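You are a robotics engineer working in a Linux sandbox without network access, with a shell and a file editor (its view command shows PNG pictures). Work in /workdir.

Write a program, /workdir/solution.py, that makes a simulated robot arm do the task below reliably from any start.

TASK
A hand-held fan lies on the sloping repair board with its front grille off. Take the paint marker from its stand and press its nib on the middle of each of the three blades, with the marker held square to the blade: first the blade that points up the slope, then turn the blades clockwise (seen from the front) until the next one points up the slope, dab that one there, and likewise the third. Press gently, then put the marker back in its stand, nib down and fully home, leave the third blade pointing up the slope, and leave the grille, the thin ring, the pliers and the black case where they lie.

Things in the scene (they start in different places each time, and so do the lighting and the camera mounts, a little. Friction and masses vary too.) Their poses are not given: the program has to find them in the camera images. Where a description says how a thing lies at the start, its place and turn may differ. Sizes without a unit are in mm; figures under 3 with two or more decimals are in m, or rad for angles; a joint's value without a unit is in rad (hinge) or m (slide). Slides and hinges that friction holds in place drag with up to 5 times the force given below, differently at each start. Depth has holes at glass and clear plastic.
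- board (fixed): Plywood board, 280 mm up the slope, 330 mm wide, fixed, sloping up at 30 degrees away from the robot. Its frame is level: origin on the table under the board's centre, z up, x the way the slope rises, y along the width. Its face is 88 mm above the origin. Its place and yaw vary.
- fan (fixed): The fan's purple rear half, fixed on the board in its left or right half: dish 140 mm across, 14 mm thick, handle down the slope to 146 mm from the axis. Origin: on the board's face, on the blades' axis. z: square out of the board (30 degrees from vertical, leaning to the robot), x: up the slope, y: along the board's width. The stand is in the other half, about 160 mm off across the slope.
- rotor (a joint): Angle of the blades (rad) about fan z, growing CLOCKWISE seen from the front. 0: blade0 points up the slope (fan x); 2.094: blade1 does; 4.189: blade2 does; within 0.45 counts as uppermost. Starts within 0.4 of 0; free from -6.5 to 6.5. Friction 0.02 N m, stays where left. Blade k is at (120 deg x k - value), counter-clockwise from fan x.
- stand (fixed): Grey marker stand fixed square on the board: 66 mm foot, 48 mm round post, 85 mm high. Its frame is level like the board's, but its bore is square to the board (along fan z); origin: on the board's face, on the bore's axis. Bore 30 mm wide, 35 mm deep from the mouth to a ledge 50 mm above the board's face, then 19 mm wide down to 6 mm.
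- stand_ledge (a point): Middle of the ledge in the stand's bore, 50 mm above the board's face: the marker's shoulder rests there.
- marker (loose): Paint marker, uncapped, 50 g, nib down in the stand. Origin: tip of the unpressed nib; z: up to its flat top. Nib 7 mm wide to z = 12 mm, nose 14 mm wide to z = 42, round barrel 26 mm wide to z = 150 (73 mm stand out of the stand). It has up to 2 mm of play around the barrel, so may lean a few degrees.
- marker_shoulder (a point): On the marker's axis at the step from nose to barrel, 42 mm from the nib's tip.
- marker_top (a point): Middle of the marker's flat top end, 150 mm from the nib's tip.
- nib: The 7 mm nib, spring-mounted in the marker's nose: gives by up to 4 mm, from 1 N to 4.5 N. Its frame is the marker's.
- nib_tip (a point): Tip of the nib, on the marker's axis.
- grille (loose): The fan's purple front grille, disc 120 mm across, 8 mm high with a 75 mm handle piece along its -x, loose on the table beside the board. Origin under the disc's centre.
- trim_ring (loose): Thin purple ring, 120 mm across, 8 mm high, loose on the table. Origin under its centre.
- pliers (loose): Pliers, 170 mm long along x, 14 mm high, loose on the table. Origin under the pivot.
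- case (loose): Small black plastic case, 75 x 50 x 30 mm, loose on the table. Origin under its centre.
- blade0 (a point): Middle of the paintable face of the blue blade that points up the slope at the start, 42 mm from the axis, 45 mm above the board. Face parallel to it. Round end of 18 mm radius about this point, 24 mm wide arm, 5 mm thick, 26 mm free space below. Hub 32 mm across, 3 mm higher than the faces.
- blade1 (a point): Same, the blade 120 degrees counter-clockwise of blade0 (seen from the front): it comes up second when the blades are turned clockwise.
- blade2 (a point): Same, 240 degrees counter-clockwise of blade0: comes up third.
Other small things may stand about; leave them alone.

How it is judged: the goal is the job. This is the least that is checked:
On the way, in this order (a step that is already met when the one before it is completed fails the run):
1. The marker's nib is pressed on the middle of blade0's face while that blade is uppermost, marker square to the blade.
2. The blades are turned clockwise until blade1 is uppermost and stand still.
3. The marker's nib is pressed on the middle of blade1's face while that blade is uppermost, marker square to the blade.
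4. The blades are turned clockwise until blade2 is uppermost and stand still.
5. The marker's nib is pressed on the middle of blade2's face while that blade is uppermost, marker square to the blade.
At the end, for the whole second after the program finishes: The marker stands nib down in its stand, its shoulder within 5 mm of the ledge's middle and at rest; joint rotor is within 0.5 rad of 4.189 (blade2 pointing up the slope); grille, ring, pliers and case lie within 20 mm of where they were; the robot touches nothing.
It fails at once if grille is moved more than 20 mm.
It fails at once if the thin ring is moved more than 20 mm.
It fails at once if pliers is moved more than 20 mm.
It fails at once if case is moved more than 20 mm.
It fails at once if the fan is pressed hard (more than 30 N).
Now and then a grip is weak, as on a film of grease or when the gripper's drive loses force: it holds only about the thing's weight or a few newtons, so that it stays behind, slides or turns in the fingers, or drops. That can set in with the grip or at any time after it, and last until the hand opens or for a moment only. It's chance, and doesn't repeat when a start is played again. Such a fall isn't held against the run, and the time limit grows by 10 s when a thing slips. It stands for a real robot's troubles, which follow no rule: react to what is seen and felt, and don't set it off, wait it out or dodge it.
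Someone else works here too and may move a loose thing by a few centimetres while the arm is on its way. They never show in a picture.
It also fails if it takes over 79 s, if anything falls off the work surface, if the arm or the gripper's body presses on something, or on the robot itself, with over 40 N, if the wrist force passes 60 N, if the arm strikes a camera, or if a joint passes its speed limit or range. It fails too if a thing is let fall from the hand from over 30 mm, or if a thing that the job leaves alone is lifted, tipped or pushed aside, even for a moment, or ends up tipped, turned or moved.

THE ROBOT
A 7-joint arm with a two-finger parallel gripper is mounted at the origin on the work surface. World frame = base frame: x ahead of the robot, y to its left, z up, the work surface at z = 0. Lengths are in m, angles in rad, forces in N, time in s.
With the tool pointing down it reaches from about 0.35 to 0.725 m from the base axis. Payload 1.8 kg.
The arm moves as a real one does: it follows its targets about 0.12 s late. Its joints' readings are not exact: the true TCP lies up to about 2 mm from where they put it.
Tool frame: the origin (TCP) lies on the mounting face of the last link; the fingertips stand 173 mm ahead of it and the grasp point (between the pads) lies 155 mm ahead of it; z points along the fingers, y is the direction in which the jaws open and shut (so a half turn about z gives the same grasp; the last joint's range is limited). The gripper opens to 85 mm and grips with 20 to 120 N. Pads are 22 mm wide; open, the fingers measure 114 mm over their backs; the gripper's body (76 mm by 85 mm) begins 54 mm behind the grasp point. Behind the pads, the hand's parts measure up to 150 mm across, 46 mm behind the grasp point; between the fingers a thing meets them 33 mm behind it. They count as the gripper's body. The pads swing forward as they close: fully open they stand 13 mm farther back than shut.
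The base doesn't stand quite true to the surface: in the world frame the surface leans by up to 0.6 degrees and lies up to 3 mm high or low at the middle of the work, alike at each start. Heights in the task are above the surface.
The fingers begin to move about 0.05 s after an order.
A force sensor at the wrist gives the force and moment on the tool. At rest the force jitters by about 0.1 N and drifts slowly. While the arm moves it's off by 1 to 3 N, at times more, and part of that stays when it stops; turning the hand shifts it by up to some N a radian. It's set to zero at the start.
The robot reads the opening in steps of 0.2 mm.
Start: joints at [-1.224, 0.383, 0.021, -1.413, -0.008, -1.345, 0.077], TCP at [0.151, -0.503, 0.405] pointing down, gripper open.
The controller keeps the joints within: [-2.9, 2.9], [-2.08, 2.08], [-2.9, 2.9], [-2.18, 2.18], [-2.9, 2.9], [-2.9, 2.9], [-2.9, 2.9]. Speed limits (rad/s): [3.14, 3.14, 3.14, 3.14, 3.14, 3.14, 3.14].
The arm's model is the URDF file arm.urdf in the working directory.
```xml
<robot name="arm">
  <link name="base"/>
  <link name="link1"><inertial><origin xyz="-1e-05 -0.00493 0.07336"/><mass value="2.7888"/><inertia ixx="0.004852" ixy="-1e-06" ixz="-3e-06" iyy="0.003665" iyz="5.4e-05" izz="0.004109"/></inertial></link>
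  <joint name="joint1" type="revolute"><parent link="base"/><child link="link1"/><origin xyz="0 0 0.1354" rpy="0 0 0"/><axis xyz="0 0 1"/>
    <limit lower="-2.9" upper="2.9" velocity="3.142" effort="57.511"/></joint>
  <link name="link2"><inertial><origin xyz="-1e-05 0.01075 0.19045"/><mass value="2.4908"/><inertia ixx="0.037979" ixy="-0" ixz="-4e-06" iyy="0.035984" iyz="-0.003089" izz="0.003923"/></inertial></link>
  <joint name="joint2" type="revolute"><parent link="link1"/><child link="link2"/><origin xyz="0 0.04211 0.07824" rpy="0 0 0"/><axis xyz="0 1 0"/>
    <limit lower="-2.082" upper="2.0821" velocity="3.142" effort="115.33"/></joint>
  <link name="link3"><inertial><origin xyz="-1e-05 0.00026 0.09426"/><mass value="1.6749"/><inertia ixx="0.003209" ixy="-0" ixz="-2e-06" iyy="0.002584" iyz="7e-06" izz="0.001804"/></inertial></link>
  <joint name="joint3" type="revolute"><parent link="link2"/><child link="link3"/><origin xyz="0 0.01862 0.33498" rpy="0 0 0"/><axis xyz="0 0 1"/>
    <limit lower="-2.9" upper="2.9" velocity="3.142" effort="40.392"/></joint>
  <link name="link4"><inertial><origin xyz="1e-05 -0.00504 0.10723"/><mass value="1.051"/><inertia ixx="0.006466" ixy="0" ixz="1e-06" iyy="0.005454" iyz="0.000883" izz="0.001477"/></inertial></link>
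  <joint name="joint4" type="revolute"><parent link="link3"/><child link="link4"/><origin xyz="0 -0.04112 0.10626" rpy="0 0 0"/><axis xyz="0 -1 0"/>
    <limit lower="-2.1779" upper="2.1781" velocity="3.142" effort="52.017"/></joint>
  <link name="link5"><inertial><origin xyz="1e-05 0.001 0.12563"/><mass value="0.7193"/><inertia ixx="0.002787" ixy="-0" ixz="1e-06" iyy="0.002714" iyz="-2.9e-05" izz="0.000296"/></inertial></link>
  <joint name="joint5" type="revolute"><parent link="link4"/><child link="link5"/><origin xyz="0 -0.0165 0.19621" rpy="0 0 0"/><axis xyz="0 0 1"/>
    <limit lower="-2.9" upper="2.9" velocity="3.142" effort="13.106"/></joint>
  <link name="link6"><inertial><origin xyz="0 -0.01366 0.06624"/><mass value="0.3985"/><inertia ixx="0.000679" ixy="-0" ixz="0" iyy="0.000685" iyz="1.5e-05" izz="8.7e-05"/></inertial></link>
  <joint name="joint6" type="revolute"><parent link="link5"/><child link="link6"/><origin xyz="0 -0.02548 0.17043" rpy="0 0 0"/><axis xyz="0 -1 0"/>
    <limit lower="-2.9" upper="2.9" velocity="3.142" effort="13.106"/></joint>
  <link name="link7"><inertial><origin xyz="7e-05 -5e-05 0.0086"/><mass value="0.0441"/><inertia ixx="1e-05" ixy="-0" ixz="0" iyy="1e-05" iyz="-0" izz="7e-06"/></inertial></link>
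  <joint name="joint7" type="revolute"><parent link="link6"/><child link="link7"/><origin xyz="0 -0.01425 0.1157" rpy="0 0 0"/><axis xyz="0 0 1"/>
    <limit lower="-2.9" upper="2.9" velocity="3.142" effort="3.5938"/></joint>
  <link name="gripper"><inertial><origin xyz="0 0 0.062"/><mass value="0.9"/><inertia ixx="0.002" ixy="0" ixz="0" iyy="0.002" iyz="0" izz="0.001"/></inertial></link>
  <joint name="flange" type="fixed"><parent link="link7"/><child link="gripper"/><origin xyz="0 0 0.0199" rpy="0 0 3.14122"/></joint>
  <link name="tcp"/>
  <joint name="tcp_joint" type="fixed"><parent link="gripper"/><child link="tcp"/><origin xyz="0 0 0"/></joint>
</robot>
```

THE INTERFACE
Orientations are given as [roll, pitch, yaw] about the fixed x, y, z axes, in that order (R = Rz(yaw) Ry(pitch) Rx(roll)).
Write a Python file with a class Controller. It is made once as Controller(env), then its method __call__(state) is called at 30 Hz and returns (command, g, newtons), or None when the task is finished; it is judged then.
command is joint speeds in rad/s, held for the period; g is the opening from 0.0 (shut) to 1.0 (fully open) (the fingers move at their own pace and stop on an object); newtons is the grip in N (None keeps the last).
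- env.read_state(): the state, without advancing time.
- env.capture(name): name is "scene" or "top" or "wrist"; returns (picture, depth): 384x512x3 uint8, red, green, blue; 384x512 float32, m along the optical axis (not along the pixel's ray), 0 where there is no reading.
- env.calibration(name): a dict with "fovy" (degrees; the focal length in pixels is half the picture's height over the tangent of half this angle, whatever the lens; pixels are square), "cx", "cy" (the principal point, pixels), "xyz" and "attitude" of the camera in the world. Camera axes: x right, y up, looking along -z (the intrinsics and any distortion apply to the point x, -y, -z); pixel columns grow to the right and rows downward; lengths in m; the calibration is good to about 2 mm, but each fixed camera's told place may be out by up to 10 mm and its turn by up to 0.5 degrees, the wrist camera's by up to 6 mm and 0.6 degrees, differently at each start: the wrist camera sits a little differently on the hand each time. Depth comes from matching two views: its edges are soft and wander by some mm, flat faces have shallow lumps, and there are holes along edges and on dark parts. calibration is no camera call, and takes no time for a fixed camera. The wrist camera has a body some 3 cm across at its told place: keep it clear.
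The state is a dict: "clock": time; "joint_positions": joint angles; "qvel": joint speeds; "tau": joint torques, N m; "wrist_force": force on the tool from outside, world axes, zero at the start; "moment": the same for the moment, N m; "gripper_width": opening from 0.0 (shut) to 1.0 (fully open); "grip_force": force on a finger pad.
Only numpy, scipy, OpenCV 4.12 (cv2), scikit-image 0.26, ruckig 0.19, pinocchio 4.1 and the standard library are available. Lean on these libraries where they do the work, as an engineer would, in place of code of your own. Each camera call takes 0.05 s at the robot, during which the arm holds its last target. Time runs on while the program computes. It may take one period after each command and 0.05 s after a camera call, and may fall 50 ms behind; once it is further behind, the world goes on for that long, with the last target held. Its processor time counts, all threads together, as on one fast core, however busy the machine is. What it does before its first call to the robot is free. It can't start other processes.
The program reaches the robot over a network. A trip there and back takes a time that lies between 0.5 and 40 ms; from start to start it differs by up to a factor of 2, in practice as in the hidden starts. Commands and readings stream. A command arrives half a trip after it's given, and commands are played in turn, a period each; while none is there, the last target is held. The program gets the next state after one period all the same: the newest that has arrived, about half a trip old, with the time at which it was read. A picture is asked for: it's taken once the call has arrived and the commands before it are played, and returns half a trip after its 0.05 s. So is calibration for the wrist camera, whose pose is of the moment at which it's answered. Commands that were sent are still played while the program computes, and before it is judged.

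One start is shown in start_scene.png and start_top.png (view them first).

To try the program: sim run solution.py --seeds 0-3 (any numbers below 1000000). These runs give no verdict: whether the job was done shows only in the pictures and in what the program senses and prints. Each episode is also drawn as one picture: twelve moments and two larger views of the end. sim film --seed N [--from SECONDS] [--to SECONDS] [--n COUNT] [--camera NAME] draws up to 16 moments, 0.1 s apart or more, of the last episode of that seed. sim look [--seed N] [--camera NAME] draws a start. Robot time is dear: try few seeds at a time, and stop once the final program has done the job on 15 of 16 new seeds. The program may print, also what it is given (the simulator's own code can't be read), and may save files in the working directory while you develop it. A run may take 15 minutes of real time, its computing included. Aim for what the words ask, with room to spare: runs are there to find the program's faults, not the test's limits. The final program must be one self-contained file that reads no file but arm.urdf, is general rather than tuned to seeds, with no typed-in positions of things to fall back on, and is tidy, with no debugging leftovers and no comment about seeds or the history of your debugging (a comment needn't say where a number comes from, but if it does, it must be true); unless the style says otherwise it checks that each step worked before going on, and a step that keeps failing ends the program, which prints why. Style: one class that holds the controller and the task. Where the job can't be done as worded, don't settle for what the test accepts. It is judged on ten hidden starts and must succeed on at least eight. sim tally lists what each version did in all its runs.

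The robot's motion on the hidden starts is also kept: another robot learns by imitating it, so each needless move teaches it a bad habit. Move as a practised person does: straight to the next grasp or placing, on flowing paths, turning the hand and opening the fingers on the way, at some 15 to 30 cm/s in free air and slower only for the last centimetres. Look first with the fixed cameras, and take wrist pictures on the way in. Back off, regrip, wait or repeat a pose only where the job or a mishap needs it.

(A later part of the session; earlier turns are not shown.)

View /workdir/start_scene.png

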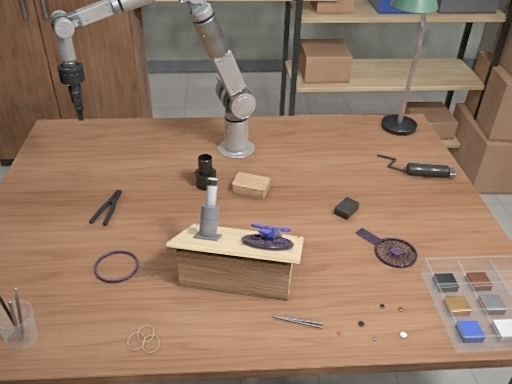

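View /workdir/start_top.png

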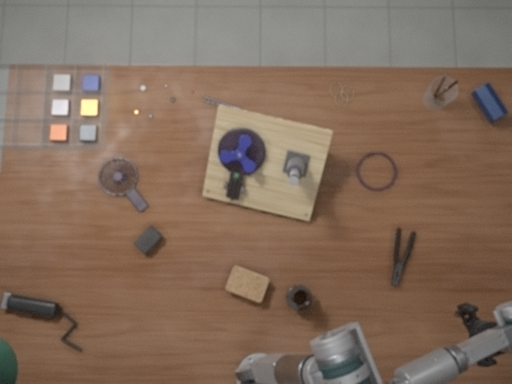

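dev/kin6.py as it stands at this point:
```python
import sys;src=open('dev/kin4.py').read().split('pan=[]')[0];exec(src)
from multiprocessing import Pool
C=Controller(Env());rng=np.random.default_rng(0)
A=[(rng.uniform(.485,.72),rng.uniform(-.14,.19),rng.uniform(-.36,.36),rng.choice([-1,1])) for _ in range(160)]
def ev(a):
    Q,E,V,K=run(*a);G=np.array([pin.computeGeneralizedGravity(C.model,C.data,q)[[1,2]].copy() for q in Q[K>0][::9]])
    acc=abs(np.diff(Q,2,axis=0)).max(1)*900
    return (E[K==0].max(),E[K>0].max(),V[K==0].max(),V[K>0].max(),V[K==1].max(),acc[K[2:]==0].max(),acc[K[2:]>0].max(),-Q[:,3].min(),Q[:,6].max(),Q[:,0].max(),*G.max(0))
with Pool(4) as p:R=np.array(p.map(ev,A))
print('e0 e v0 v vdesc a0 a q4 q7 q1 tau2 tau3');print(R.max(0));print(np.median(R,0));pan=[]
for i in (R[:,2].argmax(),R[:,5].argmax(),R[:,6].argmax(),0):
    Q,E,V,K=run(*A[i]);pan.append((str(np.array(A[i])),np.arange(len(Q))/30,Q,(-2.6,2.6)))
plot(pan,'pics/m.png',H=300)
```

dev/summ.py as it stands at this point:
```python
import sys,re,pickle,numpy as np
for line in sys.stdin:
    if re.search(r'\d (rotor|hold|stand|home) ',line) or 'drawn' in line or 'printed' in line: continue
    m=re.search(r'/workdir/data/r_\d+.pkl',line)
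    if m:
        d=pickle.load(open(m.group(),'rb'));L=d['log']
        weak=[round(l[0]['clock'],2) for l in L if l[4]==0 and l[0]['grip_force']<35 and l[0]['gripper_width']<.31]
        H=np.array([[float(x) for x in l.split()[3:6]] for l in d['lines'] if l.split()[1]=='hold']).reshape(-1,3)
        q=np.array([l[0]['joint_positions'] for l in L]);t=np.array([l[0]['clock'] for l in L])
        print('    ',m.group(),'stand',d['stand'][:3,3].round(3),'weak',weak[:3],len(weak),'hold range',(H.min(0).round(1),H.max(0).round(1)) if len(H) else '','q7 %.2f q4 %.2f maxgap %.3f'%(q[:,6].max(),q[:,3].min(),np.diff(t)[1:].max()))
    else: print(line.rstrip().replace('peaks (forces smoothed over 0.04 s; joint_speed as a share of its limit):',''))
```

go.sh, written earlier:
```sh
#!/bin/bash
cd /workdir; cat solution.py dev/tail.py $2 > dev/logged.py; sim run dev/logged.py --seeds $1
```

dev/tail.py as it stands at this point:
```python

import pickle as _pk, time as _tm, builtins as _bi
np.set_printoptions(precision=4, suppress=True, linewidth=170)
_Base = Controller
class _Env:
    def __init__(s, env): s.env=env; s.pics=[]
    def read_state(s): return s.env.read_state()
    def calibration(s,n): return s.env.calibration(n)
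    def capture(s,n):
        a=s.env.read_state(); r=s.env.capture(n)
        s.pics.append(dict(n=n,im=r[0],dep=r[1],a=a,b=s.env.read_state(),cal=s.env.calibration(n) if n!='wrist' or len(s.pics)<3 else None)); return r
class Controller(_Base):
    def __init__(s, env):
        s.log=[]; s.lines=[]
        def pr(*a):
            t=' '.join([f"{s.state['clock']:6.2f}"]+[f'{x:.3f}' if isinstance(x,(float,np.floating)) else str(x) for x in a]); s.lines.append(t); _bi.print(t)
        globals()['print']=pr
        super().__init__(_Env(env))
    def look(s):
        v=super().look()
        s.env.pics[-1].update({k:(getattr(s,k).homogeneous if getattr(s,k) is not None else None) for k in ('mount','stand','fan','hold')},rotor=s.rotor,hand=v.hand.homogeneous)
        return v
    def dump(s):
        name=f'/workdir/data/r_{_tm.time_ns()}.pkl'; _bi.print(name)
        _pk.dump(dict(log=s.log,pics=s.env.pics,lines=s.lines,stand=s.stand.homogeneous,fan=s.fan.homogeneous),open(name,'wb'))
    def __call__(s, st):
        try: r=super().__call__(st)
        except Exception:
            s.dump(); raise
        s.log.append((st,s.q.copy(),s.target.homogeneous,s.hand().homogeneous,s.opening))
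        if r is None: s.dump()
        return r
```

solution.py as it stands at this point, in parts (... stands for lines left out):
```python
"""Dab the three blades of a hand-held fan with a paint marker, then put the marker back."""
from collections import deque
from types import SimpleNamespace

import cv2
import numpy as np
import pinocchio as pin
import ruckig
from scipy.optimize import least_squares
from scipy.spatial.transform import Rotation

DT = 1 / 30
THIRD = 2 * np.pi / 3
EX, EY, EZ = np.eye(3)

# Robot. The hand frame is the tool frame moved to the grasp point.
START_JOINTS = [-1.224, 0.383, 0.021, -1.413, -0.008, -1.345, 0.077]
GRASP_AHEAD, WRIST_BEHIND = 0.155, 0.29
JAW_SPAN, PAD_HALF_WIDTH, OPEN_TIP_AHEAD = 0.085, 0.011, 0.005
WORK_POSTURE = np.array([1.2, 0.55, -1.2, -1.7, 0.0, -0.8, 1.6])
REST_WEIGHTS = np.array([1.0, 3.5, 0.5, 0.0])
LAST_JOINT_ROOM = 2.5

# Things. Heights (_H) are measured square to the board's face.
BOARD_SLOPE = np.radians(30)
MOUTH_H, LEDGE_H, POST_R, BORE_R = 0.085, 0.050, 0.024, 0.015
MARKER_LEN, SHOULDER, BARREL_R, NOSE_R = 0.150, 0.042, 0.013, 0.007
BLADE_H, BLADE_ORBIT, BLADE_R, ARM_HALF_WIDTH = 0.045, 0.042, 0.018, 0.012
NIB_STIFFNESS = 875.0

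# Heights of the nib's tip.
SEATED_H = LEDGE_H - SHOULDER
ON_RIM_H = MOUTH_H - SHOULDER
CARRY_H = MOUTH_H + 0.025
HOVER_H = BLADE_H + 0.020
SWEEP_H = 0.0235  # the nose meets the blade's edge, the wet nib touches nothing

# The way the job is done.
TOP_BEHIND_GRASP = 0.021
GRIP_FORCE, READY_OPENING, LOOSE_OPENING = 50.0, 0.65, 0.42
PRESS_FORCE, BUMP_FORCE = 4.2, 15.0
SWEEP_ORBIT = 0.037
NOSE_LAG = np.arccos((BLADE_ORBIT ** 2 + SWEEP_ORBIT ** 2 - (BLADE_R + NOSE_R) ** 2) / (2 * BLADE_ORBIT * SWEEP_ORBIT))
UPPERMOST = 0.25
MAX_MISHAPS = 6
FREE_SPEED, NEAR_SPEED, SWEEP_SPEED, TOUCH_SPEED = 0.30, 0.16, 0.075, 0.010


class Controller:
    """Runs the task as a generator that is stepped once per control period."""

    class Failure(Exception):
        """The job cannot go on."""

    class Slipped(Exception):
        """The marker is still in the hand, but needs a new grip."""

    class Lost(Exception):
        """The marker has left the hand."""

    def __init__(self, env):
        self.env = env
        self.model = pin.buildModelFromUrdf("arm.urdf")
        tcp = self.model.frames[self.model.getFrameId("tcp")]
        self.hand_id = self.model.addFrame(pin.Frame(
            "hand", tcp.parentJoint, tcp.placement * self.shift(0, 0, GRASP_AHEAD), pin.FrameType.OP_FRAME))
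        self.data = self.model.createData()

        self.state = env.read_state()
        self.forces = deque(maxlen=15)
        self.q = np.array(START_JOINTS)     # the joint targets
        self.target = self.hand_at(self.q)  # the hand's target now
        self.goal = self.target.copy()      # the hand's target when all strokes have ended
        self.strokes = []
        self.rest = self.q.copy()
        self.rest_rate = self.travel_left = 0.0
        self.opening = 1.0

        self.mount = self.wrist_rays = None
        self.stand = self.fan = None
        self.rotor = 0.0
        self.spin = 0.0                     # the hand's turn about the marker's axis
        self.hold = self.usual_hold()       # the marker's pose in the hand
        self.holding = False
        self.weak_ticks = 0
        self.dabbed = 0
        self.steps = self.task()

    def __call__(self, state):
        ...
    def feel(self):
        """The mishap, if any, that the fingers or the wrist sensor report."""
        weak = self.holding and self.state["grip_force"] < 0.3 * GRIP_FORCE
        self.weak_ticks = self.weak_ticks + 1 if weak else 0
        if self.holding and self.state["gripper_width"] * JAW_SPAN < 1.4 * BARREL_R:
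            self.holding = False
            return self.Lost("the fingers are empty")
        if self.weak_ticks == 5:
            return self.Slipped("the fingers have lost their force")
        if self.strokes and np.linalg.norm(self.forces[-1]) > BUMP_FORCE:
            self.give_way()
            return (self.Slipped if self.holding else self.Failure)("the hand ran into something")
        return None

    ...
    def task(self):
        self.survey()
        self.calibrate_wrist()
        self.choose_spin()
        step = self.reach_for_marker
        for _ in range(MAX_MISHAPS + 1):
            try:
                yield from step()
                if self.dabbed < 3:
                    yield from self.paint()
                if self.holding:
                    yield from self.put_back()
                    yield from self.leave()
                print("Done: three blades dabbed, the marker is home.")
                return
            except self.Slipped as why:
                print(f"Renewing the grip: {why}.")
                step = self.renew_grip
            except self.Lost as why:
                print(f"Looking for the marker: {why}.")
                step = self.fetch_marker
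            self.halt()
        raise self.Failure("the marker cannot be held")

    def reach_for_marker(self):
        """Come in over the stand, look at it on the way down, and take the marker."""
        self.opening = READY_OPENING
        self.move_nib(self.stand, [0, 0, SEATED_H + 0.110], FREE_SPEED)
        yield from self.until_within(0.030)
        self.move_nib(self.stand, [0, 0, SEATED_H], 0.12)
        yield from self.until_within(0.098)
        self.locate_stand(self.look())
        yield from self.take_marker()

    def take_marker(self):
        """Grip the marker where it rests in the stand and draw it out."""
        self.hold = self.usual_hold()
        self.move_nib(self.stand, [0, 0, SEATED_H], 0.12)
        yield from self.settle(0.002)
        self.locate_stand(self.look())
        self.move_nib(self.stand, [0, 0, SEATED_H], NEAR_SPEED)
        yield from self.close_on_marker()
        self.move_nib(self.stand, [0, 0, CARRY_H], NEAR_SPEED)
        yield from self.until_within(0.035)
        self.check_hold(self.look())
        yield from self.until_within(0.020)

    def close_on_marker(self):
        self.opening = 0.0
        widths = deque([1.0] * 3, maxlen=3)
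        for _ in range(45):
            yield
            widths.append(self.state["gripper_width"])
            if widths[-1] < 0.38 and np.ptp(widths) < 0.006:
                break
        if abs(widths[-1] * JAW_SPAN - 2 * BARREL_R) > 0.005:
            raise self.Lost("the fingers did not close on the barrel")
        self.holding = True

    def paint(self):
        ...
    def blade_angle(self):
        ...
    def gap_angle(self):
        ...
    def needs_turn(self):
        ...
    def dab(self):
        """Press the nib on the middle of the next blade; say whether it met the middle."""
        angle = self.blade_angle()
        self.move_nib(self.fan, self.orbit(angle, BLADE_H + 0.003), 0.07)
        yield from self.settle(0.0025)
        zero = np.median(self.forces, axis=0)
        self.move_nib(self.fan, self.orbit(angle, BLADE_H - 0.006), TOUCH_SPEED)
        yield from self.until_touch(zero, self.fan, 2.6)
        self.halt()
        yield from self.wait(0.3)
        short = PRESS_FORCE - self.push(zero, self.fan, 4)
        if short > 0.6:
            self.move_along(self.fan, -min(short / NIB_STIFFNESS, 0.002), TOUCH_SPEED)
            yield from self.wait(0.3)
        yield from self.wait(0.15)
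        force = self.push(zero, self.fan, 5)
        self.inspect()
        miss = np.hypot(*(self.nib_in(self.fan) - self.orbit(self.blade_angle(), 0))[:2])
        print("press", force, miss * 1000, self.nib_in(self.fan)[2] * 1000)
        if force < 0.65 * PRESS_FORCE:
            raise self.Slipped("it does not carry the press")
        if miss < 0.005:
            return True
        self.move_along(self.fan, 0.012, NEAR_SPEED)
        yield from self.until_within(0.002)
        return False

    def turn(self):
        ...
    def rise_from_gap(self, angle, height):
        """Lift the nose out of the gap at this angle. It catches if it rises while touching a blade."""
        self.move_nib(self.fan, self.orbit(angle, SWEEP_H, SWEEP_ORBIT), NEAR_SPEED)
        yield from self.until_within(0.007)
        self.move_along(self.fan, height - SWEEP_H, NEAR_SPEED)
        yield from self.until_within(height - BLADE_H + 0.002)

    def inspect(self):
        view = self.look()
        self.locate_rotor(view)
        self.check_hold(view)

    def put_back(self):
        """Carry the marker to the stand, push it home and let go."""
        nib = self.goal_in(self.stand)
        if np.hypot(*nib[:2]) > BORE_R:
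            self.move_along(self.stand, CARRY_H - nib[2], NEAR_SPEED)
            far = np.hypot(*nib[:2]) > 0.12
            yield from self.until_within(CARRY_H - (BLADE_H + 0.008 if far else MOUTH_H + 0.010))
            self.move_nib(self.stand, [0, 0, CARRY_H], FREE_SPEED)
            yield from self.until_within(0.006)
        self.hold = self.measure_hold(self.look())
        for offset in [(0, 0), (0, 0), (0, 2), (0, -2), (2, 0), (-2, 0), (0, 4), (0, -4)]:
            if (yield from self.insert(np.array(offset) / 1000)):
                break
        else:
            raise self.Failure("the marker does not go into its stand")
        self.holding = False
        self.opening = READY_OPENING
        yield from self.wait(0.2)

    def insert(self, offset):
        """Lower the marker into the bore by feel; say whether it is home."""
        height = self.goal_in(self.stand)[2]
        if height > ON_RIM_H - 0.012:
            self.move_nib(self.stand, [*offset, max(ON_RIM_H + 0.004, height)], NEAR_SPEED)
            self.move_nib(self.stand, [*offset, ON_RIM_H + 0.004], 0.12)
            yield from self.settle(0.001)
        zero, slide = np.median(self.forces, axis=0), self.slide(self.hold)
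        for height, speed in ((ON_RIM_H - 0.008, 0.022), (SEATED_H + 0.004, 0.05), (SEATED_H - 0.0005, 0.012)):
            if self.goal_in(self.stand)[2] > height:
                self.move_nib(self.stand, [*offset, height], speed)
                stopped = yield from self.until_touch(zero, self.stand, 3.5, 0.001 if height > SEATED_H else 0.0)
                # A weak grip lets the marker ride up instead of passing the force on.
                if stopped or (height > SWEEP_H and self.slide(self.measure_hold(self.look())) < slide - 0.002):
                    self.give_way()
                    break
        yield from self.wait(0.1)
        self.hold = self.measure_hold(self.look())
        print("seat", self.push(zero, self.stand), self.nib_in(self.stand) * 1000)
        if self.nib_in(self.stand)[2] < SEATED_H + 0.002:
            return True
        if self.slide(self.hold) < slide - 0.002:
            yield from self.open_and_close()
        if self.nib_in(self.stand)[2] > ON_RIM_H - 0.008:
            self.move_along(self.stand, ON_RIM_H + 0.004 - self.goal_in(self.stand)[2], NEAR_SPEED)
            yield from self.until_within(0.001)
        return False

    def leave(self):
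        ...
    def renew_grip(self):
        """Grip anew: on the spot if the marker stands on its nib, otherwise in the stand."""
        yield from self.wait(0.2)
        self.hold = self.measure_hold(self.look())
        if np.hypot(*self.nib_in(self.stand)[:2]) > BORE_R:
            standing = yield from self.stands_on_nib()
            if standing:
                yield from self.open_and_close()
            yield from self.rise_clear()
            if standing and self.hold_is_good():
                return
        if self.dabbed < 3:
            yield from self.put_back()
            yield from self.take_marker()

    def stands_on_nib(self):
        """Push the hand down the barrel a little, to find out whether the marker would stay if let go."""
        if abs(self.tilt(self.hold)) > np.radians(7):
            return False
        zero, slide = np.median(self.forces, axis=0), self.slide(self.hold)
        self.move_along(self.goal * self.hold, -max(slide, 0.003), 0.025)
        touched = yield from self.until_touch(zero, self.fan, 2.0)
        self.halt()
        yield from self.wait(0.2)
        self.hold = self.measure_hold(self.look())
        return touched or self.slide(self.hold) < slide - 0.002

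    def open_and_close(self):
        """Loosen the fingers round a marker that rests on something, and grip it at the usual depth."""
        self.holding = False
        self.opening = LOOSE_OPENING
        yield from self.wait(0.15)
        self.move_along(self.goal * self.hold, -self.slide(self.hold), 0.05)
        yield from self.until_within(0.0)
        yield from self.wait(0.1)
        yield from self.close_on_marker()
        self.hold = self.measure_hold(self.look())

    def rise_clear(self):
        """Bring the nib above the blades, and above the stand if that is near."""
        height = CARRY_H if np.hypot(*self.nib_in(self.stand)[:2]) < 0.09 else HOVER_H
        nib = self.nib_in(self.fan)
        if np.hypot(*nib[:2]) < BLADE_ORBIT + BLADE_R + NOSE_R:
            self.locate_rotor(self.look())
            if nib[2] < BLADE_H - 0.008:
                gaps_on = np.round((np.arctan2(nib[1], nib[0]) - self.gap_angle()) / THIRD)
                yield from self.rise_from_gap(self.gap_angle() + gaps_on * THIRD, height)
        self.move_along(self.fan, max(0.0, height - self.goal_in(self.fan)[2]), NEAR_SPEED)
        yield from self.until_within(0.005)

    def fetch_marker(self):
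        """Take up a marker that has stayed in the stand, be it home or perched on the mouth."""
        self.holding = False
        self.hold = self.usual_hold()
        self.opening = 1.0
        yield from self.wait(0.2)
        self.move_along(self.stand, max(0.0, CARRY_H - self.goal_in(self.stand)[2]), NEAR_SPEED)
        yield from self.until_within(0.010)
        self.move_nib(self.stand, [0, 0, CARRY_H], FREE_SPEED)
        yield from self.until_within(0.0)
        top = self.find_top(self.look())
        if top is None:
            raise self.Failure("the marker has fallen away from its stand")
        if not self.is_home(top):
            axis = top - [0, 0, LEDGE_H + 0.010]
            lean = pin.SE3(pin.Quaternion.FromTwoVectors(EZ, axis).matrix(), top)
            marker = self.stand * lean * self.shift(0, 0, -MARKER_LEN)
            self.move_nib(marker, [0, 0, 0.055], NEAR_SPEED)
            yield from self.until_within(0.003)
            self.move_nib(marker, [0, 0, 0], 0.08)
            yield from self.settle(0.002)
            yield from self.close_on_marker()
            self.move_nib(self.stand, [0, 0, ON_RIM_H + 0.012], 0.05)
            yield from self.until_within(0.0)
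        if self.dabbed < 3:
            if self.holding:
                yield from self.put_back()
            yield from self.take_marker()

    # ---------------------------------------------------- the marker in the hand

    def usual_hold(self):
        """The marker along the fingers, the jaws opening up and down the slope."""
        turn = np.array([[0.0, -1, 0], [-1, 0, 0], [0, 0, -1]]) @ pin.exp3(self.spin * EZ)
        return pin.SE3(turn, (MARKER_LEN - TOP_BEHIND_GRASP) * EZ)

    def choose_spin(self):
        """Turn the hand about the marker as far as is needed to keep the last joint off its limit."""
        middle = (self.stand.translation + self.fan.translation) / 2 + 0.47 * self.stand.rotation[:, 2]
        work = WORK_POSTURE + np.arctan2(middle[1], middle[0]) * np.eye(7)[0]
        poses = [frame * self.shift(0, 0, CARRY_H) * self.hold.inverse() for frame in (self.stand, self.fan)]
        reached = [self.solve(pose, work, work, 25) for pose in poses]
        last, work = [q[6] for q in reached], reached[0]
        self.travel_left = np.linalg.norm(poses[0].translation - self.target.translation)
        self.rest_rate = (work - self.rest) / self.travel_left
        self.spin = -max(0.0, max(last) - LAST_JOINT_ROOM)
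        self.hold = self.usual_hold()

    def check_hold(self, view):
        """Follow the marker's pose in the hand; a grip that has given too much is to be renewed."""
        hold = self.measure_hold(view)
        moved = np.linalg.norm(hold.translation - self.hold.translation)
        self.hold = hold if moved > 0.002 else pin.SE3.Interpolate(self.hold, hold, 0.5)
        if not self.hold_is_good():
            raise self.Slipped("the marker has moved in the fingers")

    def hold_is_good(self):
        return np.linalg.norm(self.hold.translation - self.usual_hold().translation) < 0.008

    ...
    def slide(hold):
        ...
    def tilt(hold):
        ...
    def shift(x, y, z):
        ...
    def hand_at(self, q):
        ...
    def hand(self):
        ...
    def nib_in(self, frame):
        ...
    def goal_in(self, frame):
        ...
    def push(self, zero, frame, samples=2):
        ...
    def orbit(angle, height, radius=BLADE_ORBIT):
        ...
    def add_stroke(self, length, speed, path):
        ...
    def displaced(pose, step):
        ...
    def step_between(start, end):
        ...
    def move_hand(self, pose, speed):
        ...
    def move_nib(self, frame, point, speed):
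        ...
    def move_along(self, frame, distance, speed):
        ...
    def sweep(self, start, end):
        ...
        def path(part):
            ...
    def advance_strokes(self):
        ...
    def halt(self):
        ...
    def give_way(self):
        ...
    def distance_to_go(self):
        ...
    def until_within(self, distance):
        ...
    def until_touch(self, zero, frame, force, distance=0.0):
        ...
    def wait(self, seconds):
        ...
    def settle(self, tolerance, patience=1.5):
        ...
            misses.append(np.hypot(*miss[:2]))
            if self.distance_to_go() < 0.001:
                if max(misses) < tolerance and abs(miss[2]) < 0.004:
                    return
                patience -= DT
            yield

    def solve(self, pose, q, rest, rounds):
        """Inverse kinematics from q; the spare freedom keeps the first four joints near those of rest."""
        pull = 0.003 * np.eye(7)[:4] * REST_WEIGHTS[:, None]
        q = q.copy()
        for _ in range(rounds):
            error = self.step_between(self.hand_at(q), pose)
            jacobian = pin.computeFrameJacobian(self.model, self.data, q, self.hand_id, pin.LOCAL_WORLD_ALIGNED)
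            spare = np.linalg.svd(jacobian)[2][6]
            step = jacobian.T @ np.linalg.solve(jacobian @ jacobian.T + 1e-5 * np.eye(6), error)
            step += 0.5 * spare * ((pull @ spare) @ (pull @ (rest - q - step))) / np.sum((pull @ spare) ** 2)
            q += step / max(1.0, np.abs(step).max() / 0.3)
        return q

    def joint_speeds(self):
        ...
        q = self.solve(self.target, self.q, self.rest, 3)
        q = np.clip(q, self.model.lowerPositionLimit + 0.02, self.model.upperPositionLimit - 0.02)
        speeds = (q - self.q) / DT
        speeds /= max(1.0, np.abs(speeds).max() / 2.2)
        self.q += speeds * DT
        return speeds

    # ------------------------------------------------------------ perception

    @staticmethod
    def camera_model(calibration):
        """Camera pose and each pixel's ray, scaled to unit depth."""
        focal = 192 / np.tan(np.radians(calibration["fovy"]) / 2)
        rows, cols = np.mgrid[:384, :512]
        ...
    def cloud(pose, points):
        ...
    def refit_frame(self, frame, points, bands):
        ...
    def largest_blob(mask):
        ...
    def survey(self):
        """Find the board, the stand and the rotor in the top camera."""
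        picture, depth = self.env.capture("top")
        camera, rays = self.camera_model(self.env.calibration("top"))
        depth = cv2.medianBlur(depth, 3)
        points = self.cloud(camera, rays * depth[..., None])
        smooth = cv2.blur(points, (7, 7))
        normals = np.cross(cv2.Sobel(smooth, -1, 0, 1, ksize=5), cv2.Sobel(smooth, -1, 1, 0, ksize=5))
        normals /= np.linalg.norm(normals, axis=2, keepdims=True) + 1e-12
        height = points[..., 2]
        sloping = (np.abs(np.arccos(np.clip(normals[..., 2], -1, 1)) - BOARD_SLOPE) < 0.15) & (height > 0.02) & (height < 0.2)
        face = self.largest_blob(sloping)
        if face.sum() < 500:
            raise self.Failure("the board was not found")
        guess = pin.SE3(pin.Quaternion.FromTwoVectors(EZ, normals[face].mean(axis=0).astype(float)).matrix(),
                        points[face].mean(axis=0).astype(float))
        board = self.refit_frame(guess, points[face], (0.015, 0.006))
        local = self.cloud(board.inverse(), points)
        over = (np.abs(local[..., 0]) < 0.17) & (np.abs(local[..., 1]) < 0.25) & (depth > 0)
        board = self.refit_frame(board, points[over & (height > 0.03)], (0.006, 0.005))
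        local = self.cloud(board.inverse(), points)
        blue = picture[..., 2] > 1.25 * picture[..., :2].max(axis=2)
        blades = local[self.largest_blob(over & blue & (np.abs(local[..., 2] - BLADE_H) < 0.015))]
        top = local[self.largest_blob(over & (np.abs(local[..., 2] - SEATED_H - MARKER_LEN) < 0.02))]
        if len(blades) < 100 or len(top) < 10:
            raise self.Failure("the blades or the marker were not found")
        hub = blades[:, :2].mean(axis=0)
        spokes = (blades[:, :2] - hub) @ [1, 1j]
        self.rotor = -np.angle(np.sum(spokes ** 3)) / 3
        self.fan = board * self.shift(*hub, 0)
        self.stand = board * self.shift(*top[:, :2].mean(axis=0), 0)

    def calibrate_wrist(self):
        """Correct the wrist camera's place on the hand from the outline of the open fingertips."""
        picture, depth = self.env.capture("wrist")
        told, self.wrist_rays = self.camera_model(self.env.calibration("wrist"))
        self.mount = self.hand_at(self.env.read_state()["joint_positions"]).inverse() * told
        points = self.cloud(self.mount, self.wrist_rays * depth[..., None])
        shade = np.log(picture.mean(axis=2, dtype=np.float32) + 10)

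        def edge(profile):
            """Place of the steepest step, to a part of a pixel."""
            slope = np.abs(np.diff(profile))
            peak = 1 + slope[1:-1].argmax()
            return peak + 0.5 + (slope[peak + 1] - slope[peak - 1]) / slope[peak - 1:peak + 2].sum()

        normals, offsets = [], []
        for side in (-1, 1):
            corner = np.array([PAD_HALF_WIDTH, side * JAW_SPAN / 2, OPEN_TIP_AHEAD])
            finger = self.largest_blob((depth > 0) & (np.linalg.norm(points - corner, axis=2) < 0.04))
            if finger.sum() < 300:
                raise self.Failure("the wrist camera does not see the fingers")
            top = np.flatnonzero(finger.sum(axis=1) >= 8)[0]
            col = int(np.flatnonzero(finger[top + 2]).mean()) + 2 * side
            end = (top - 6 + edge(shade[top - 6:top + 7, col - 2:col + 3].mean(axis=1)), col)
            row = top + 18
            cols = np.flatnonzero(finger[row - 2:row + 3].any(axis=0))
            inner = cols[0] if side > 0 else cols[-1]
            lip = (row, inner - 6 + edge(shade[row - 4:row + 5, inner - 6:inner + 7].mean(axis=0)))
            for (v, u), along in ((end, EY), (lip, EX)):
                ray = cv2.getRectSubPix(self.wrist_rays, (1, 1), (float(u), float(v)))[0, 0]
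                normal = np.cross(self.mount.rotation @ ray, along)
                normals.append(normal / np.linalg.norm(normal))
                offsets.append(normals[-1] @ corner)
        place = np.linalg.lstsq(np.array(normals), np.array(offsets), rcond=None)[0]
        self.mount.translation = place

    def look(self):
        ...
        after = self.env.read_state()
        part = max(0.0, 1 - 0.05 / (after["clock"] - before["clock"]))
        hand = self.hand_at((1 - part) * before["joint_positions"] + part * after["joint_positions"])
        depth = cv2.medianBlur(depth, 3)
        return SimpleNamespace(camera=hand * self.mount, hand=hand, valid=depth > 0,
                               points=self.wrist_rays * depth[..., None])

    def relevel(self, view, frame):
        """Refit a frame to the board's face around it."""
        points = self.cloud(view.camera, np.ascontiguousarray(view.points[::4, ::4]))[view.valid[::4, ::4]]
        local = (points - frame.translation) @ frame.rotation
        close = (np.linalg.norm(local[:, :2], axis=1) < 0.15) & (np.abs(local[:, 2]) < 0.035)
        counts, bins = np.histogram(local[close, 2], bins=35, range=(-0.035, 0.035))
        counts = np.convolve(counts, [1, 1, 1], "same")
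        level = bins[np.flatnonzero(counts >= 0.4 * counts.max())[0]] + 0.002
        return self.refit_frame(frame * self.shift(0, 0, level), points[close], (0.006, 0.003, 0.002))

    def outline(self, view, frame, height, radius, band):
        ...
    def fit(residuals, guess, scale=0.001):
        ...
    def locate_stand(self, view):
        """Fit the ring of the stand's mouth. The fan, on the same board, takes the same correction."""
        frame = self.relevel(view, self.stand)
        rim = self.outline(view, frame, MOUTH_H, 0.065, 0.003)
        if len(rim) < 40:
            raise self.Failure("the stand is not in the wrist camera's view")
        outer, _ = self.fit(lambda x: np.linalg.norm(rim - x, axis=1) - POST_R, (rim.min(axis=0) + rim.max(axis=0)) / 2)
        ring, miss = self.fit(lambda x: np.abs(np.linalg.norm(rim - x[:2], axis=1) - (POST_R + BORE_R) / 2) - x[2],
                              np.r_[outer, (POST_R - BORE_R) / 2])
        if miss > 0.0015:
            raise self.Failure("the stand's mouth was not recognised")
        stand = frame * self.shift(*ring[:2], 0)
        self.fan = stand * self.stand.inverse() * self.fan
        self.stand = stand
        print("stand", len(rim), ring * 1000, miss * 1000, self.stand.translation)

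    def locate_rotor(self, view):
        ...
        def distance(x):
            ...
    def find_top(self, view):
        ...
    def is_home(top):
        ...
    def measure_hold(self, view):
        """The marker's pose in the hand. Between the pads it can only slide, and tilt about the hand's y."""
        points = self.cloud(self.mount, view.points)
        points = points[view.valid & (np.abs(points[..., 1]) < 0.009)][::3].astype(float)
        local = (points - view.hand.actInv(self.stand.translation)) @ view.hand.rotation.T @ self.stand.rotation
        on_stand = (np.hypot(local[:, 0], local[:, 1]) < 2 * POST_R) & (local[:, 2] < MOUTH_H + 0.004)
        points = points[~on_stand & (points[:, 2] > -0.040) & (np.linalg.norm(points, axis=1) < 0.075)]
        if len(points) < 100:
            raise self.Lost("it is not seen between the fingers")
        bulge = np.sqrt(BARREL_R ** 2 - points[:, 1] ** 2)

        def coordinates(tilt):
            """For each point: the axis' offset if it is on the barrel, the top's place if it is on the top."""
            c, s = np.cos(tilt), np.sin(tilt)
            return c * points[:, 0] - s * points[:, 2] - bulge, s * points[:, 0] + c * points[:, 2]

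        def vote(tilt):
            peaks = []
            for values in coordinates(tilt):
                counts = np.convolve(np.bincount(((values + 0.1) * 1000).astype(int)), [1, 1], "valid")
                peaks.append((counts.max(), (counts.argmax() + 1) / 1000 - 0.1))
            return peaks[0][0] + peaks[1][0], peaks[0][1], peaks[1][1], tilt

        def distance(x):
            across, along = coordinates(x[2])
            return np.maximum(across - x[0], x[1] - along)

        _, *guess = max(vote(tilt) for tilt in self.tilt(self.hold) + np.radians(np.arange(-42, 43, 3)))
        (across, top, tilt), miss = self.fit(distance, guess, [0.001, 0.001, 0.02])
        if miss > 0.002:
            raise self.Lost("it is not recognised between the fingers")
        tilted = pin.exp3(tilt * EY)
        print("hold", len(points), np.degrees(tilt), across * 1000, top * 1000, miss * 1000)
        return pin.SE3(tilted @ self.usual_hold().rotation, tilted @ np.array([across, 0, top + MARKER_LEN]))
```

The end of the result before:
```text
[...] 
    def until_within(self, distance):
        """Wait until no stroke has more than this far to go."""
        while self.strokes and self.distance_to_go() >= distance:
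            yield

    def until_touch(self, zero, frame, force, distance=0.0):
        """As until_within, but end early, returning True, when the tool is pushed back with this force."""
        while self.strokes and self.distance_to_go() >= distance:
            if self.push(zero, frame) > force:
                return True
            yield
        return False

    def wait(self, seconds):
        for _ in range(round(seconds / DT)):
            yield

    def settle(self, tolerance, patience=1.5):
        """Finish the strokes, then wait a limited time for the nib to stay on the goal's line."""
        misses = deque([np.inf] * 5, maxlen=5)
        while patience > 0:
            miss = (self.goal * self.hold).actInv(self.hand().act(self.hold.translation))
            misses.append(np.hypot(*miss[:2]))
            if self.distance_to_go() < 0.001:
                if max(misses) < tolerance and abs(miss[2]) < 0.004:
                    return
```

```bash
cd /workdir; python3 - <<'E'
import re
s=open('solution.py').read()
def rep(a,b):
    global s
    assert s.count(a)==1,(s.count(a),a)
    s=s.replace(a,b)
def block(a,b,new):
    global s
    i=s.index(a);j=s.index(b,i);s=s[:i]+new+s[j:]

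s=re.sub(r'\n +print\("(press|seat|stand|rotor|home|hold)".*','',s)
rep('"""Dab the three blades of a hand-held fan with a paint marker, then put the marker back."""\n',
'''"""Dab the three blades of a hand-held fan with a paint marker, then put the marker back.

The top camera finds the board, the stand and the blades; wrist pictures refine them and follow the
marker in the fingers. The marker is held along the fingers, and its nose pushes the blades round.
"""
''')
block('# Robot. The hand','# Things. Heights','''# Robot. The hand frame is the tool frame moved to the grasp point.
START_JOINTS = [-1.224, 0.383, 0.021, -1.413, -0.008, -1.345, 0.077]
GRASP_AHEAD, WRIST_BEHIND = 0.155, 0.29
JAW_SPAN, PAD_HALF_WIDTH, OPEN_TIP_AHEAD = 0.085, 0.011, 0.005
MAX_JOINT_SPEED, LAST_JOINT_ROOM = 2.2, 2.5
# Posture for work straight ahead. With the elbow out to the left, gravity takes up the play in joint 3.
WORK_POSTURE = np.array([1.2, 0.55, -1.2, -1.7, 0.0, -0.8, 1.6])
POSTURE_WEIGHTS = np.array([1.0, 3.5, 0.5, 0.0, 0.0, 0.0, 0.0])

''')
block('# The way the job is done.','class Controller','''# The way the job is done.
TOP_BEHIND_GRASP = 0.021
GRIP_FORCE, READY_OPENING, LOOSE_OPENING = 50.0, 0.65, 0.38
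PRESS_FORCE, BUMP_FORCE = 4.2, 15.0
FREE_SPEED, NEAR_SPEED, SWEEP_SPEED, TOUCH_SPEED = 0.30, 0.16, 0.075, 0.010
UPPERMOST = 0.25  # a blade further than this from the top is turned on
MAX_MISHAPS = 6
# The nose pushes on this radius, and then trails the blade's middle by this angle.
SWEEP_ORBIT = 0.037
NOSE_LAG = np.arccos((BLADE_ORBIT ** 2 + SWEEP_ORBIT ** 2 - (BLADE_R + NOSE_R) ** 2)
                     / (2 * BLADE_ORBIT * SWEEP_ORBIT))


''')
block('        self.rest = self.q.copy()','        self.spin = 0.0','''        self.posture = self.q.copy()        # the joints that the spare freedom keeps near
        self.posture_rate = 0.0             # their change per metre of the first reach
        self.reach_left = 0.0
        self.opening = 1.0

        self.mount = self.wrist_rays = None  # the wrist camera's pose on the hand, and its pixels' rays
        self.stand = self.fan = None        # frames on the board's face: z out of it, x up the slope
        self.rotor = 0.0
''')
rep('''        if self.strokes and np.linalg.norm(self.forces[-1]) > BUMP_FORCE:
            self.give_way()
            return (self.Slipped if self.holding else self.Failure)("the hand ran into something")
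''','''        if self.strokes and np.linalg.norm(np.mean(list(self.forces)[-2:], axis=0)) > BUMP_FORCE:
            self.give_way()
            return (self.Slipped if self.holding else self.Lost)("the hand ran into something")
''')
rep('"""The marker has left the hand."""','"""The marker is not in the hand and has to be looked for."""')
rep("        self.choose_spin()\n","        self.plan_posture()\n")
s=s.replace("self.locate_stand(self.look())","self.observe(self.locate_stand)").replace("self.locate_rotor(self.look())","self.observe(self.locate_rotor)")
block('    def inspect(self):','    def put_back','''    def inspect(self):
        self.check_hold(self.observe(self.locate_rotor))

''')
rep('''    def relevel(self''','''    def observe(self, locate):
        """Take wrist pictures, three at most, until locate succeeds on one; return that one."""
        for tries_left in (2, 1, 0):
            view = self.look()
            try:
                locate(view)
                return view
            except self.Failure:
                if not tries_left:
                    raise

    def relevel(self''')
rep('''        yield from self.until_touch(zero, self.fan, 2.6)
''','''        touched = yield from self.until_touch(zero, self.fan, 0.6 * PRESS_FORCE)
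''')
rep("        if short > 0.6:","        if touched and short > 0.6:")
rep('''        if miss < 0.005:
            return True
''','''        if miss < 0.005:
            print(f"Blade {self.dabbed} dabbed with {force:.1f} N, {1000 * miss:.1f} mm from its middle.")
            return True
''')
rep("            yield from self.open_and_close()\n        if self.nib_in","            yield from self.open_and_close(-self.slide(self.hold))\n        if self.nib_in")
block('    def stands_on_nib','    def rise_clear','''    def stands_on_nib(self):
        """Whether the marker rests on its nib. One that has slid out is pushed back to find that out."""
        if abs(self.tilt(self.hold)) > np.radians(7):
            return False
        off = self.nib_in(self.fan) - self.orbit(self.blade_angle(), BLADE_H)
        if np.hypot(*off[:2]) < 0.008 and off[2] < 0.0005:
            return True
        zero, slide = np.median(self.forces, axis=0), self.slide(self.hold)
        if slide < 0.004:
            return False
        self.move_along(self.goal * self.hold, -slide, 0.025)
        touched = yield from self.until_touch(zero, self.fan, 2.0)
        self.halt()
        yield from self.wait(0.2)
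        self.hold = self.measure_hold(self.look())
        return touched or self.slide(self.hold) < slide - 0.003

    def open_and_close(self, rise=0.0):
        """Loosen the fingers round a marker that rests on something, move up its barrel and grip again.

        Only the stand keeps a loose marker up for long: elsewhere the hand must stay where it is.
        """
        self.holding = False
        self.opening = LOOSE_OPENING
        yield from self.wait(0.13)
        if rise:
            self.move_along(self.goal * self.hold, rise, 0.05)
            yield from self.until_within(0.0)
        yield from self.close_on_marker()
        self.hold = self.measure_hold(self.look())

''')
rep("if widths[-1] < 0.38 and np.ptp","if widths[-1] < LOOSE_OPENING - 0.02 and np.ptp")
rep('''        top = self.find_top(self.look())
        if top is None:
            raise self.Failure("the marker has fallen away from its stand")
        if not self.is_home(top):
''','''        top = self.find_top(self.look())
        if top is None:
            raise self.Failure("the marker has fallen away from its stand")
        if self.is_home(top):
            self.observe(self.locate_stand)
        else:
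''')
block('    def choose_spin','    def check_hold','')
rep('''        return np.linalg.norm(self.hold.translation - self.usual_hold().translation) < 0.008
''','''        moved = np.linalg.norm(self.hold.translation - self.usual_hold().translation)
        return moved < 0.008 and self.slide(self.hold) > -0.006
''')
block('    def solve(self','    # ------------------------------------------------------------ perception','''    def plan_posture(self):
        """Choose the posture to take up on the first reach, and a spin that keeps joint 7 off its limit."""
        poses = [frame * self.shift(0, 0, CARRY_H) * self.hold.inverse() for frame in (self.stand, self.fan)]
        wrist = np.mean([pose.act(-WRIST_BEHIND * EZ) for pose in poses], axis=0)
        work = WORK_POSTURE.copy()
        work[0] += np.arctan2(wrist[1], wrist[0])
        at_stand, at_fan = (self.solve(pose, work, work, 25) for pose in poses)
        self.reach_left = np.linalg.norm(poses[0].translation - self.target.translation)
        self.posture_rate = (at_stand - self.posture) / self.reach_left
        self.spin = -max(0.0, max(at_stand[6], at_fan[6]) - LAST_JOINT_ROOM)
        self.hold = self.usual_hold()

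    def solve(self, pose, q, posture, rounds):
        """Inverse kinematics from q; the spare freedom keeps the joints near the posture."""
        q = q.copy()
        for _ in range(rounds):
            error = self.step_between(self.hand_at(q), pose)
            jacobian = pin.computeFrameJacobian(self.model, self.data, q, self.hand_id, pin.LOCAL_WORLD_ALIGNED)
            step = jacobian.T @ np.linalg.solve(jacobian @ jacobian.T + 1e-5 * np.eye(6), error)
            spare = np.linalg.svd(jacobian)[2][6]
            pull = POSTURE_WEIGHTS ** 2 * spare
            step += 0.5 * spare * (pull @ (posture - q - step)) / (pull @ spare)
            q += step / max(1.0, np.abs(step).max() / 0.3)
        return q

    def joint_speeds(self):
        """Speeds that take the joint targets to the hand's target in one period."""
        travel = min(self.reach_left, np.linalg.norm(self.target.translation - self.hand_at(self.q).translation))
        self.reach_left -= travel
        self.posture += travel * self.posture_rate
        q = self.solve(self.target, self.q, self.posture, 3)
        q = np.clip(q, self.model.lowerPositionLimit + 0.02, self.model.upperPositionLimit - 0.02)
        speeds = (q - self.q) / DT
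        speeds /= max(1.0, np.abs(speeds).max() / MAX_JOINT_SPEED)
        self.q += speeds * DT
        return speeds

''')
rep('self.Lost("it is not seen between the fingers")','self.Slipped("the marker is not seen between the fingers")')
rep('self.Lost("it is not recognised between the fingers")','self.Slipped("the marker is not recognised between the fingers")')
rep('''        sloping = (np.abs(np.arccos(np.clip(normals[..., 2], -1, 1)) - BOARD_SLOPE) < 0.15) & (height > 0.02) & (height < 0.2)
        face = self.largest_blob(sloping)
''','''        slope = np.arccos(np.clip(normals[..., 2], -1, 1))
        face = self.largest_blob((np.abs(slope - BOARD_SLOPE) < 0.15) & (height > 0.02) & (height < 0.2))
''')
rep('''        outer, _ = self.fit(lambda x: np.linalg.norm(rim - x, axis=1) - POST_R, (rim.min(axis=0) + rim.max(axis=0)) / 2)
''','''        middle = (rim.min(axis=0) + rim.max(axis=0)) / 2
        outer, _ = self.fit(lambda x: np.linalg.norm(rim - x, axis=1) - POST_R, middle)
''')
rep('''        self.mount.translation = place
''','''        if np.linalg.norm(place - self.mount.translation) > 0.015:
            raise self.Failure("the fingertips are not where the wrist camera should see them")
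        self.mount.translation = place
''')
rep("    # ---------------------------------------------------- the marker in the hand","    # ------------------------------------------------ the marker in the hand")
open('solution.py','w').write(s)

t=open('dev/tail.py').read()
t=t.replace("    def dump(s):",'''    def measure_hold(s,v):
        h=super().measure_hold(v); print('hold',0,np.degrees(s.tilt(h)),h.translation[0]*1e3,s.slide(h)*1e3); return h
    def locate_rotor(s,v):
        super().locate_rotor(v); print('rotor',s.rotor)
    def insert(s,o):
        r=yield from super().insert(o); print('seat',r,s.nib_in(s.stand)*1e3,'rotor=%.3f'%s.rotor); return r
    def dump(s):''')
open('dev/tail.py','w').write(t)
E
sed -i 's/choose_spin/plan_posture/' dev/*.py; OMP_NUM_THREADS=1 python3 dev/kin6.py; awk 'length>120' solution.py; grep -n "print(" solution.py
(echo "WHEN={-.143:(3.1,.311,1,99),.103:(2.3,.325,0,99),-.126:(3.2,.305,0,99),.152:(3.0,.311,1,99)}"; cat dev/weak2.py) > dev/w1.py; dev/go.sh 9-12 dev/w1.py | python3 dev/summ.py
```

```text
e0 e v0 v vdesc a0 a q4 q7 q1 tau2 tau3
[ 0.02  0.    2.09  1.34  0.5   5.05  3.3   2.03  2.53  2.11 -7.48 -2.69]
[  0.01   0.     1.63   0.86   0.41   3.48   2.17   1.74   1.48   1.19 -12.63  -4.36]
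109:            print(f"Stopped: {why}")
143:                print("Done: three blades dabbed, the marker is home.")
146:                print(f"Renewing the grip: {why}.")
149:                print(f"Looking for the marker: {why}.")
242:            print(f"Blade {self.dabbed} dabbed with {force:.1f} N, {1000 * miss:.1f} mm from its middle.")
seed 9: ran (29.89 s)
   {'wrist_N': 4.34, 'joint_speed': 0.45}
      7.04 INJECT 3.100 0.311 1 99
      7.97 Renewing the grip: it does not carry the press.
     10.97 Blade 0 dabbed with 3.8 N, 0.0 mm from its middle.
     16.82 Blade 1 dabbed with 4.2 N, 0.7 mm from its middle.
     22.77 Blade 2 dabbed with 4.2 N, 0.4 mm from its middle.
     27.32 seat True [-0.3042  0.2649  7.9907] rotor=4.179
     28.54 Done: three blades dabbed, the marker is home.
     /workdir/data/r_1799221113943542258.pkl stand [ 0.587 -0.143  0.106] weak [] 0 hold range (array([-0.4, -2. , -5.9]), array([ 0.2, -1. ,  0.1])) q7 0.91 q4 -1.79 maxgap 0.142
seed 10: ran (29.27 s, 0.06 s of it while the program computed)
   {'wrist_N': 4.57, 'joint_speed': 0.53}
      6.97 INJECT 2.300 0.325 0 99
      7.21 Renewing the grip: the fingers have lost their force.
     10.25 Blade 0 dabbed with 4.0 N, 0.2 mm from its middle.
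     16.00 Blade 1 dabbed with 3.9 N, 0.4 mm from its middle.
     22.15 Blade 2 dabbed with 4.2 N, 0.3 mm from its middle.
     26.64 seat True [-0.2128 -0.019   8.2997] rotor=4.132
     27.86 Done: three blades dabbed, the marker is home.
     /workdir/data/r_1799221093832434912.pkl stand [0.694 0.103 0.104] weak [7.08] 1 hold range (array([-0.9, -3.2, -0.2]), array([ 0.1, -1.1,  3.7])) q7 1.93 q4 -1.69 maxgap 0.133
seed 11: ran (36.24 s)
   {'wrist_N': 4.58, 'joint_speed': 0.62}
      6.91 INJECT 3.200 0.305 0 99
      7.14 Renewing the grip: the fingers have lost their force.
     11.78 seat True [-0.3759 -0.6689  8.2307] rotor=0.016
     16.98 Blade 0 dabbed with 3.8 N, 1.2 mm from its middle.
     23.00 Blade 1 dabbed with 4.4 N, 0.7 mm from its middle.
     29.29 Blade 2 dabbed with 4.3 N, 0.6 mm from its middle.
     33.67 seat True [-0.3451 -0.1245  8.0926] rotor=4.154
     34.89 Done: three blades dabbed, the marker is home.
     /workdir/data/r_1799221146566241498.pkl stand [ 0.499 -0.126  0.104] weak [7.01, 7.04, 7.08] 137 hold range (array([-1., -3., -5.]), array([ 0.2, -0.2, -0. ])) q7 1.81 q4 -1.94 maxgap 0.133
seed 12: ran (31.08 s)
   {'wrist_N': 3.89, 'joint_speed': 0.6}
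      5.08 Renewing the grip: the fingers have lost their force.
      7.66 INJECT 3.000 0.311 1 99
      7.72 seat True [-0.1734  0.4636  8.5278] rotor=0.373
     12.12 Blade 0 dabbed with 3.8 N, 0.1 mm from its middle.
     18.14 Blade 1 dabbed with 4.4 N, 0.4 mm from its middle.
     24.03 Blade 2 dabbed with 3.7 N, 0.6 mm from its middle.
     28.52 seat True [-0.1963  0.6291  8.5154] rotor=4.178
     29.73 Done: three blades dabbed, the marker is home.
     /workdir/data/r_1799221113209530602.pkl stand [0.527 0.151 0.102] weak [4.84, 4.88, 4.91] 81 hold range (array([-0.8, -1.8, -1. ]), array([-0. , -0.6,  0.2])) q7 2.07 q4 -1.99 maxgap 0.133
4 run
```

```bash
cd /workdir; cat > dev/perch.py <<'E'

_L = Controller
class Controller(_L):
    """Development only: skips the blades, and leaves the marker on the stand's rim once."""
    once=False
    def paint(s):
        s.dabbed=3
        yield from s.until_within(0)
    def insert(s,o):
        if s.once: return (yield from super().insert(o))
        s.once=True
        yield from super().insert(np.array([-.001,.005]) if s.stand.translation[1]>0 else np.array([-.005,0]))
        s.move_along(s.stand,-.003,.02); yield from s.until_within(0)
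        return True
E
dev/go.sh 9-10 dev/perch.py | grep -v drawn
```

```text
seed 9: ran (10.7 s)
  peaks (forces smoothed over 0.04 s; joint_speed as a share of its limit): {'wrist_N': 12.93, 'joint_speed': 0.45}
  printed:
      4.58 hold 0 0.182 -1.005 0.111
      5.09 hold 0 0.046 -1.296 0.095
      6.81 hold 0 -0.122 -1.714 -0.024
      7.09 seat False [-4.8127  0.2203 42.8964] rotor=0.159
      8.59 Looking for the marker: it is not home in its stand.
      9.34 Stopped: the marker has fallen away from its stand
    /workdir/data/r_1799221217177635443.pkl
seed 10: ran (11.46 s)
  peaks (forces smoothed over 0.04 s; joint_speed as a share of its limit): {'wrist_N': 10.73, 'joint_speed': 0.53}
  printed:
      5.31 hold 0 0.061 -1.266 -0.208
      5.83 hold 0 -0.026 -1.423 -0.199
      7.61 hold 0 -0.068 -1.528 -0.312
      7.89 seat False [-1.2408  6.0171 43.1665] rotor=0.193
      9.39 Looking for the marker: it is not home in its stand.
     10.11 Stopped: the marker has fallen away from its stand
    /workdir/data/r_1799221218409446011.pkl
2 run
```

```bash
cd /workdir; python3 - <<'E'
import pickle,cv2,numpy as np
R=[]
for f in ('r_1799221217177635443','r_1799221218409446011'):
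    d=pickle.load(open(f'data/{f}.pkl','rb'));R.append(np.hstack([p['im'][...,::-1] for p in d['pics'][-3:]]))
cv2.imwrite('pics/m.png',np.vstack(R))
E
```

View /workdir/pics/m.png

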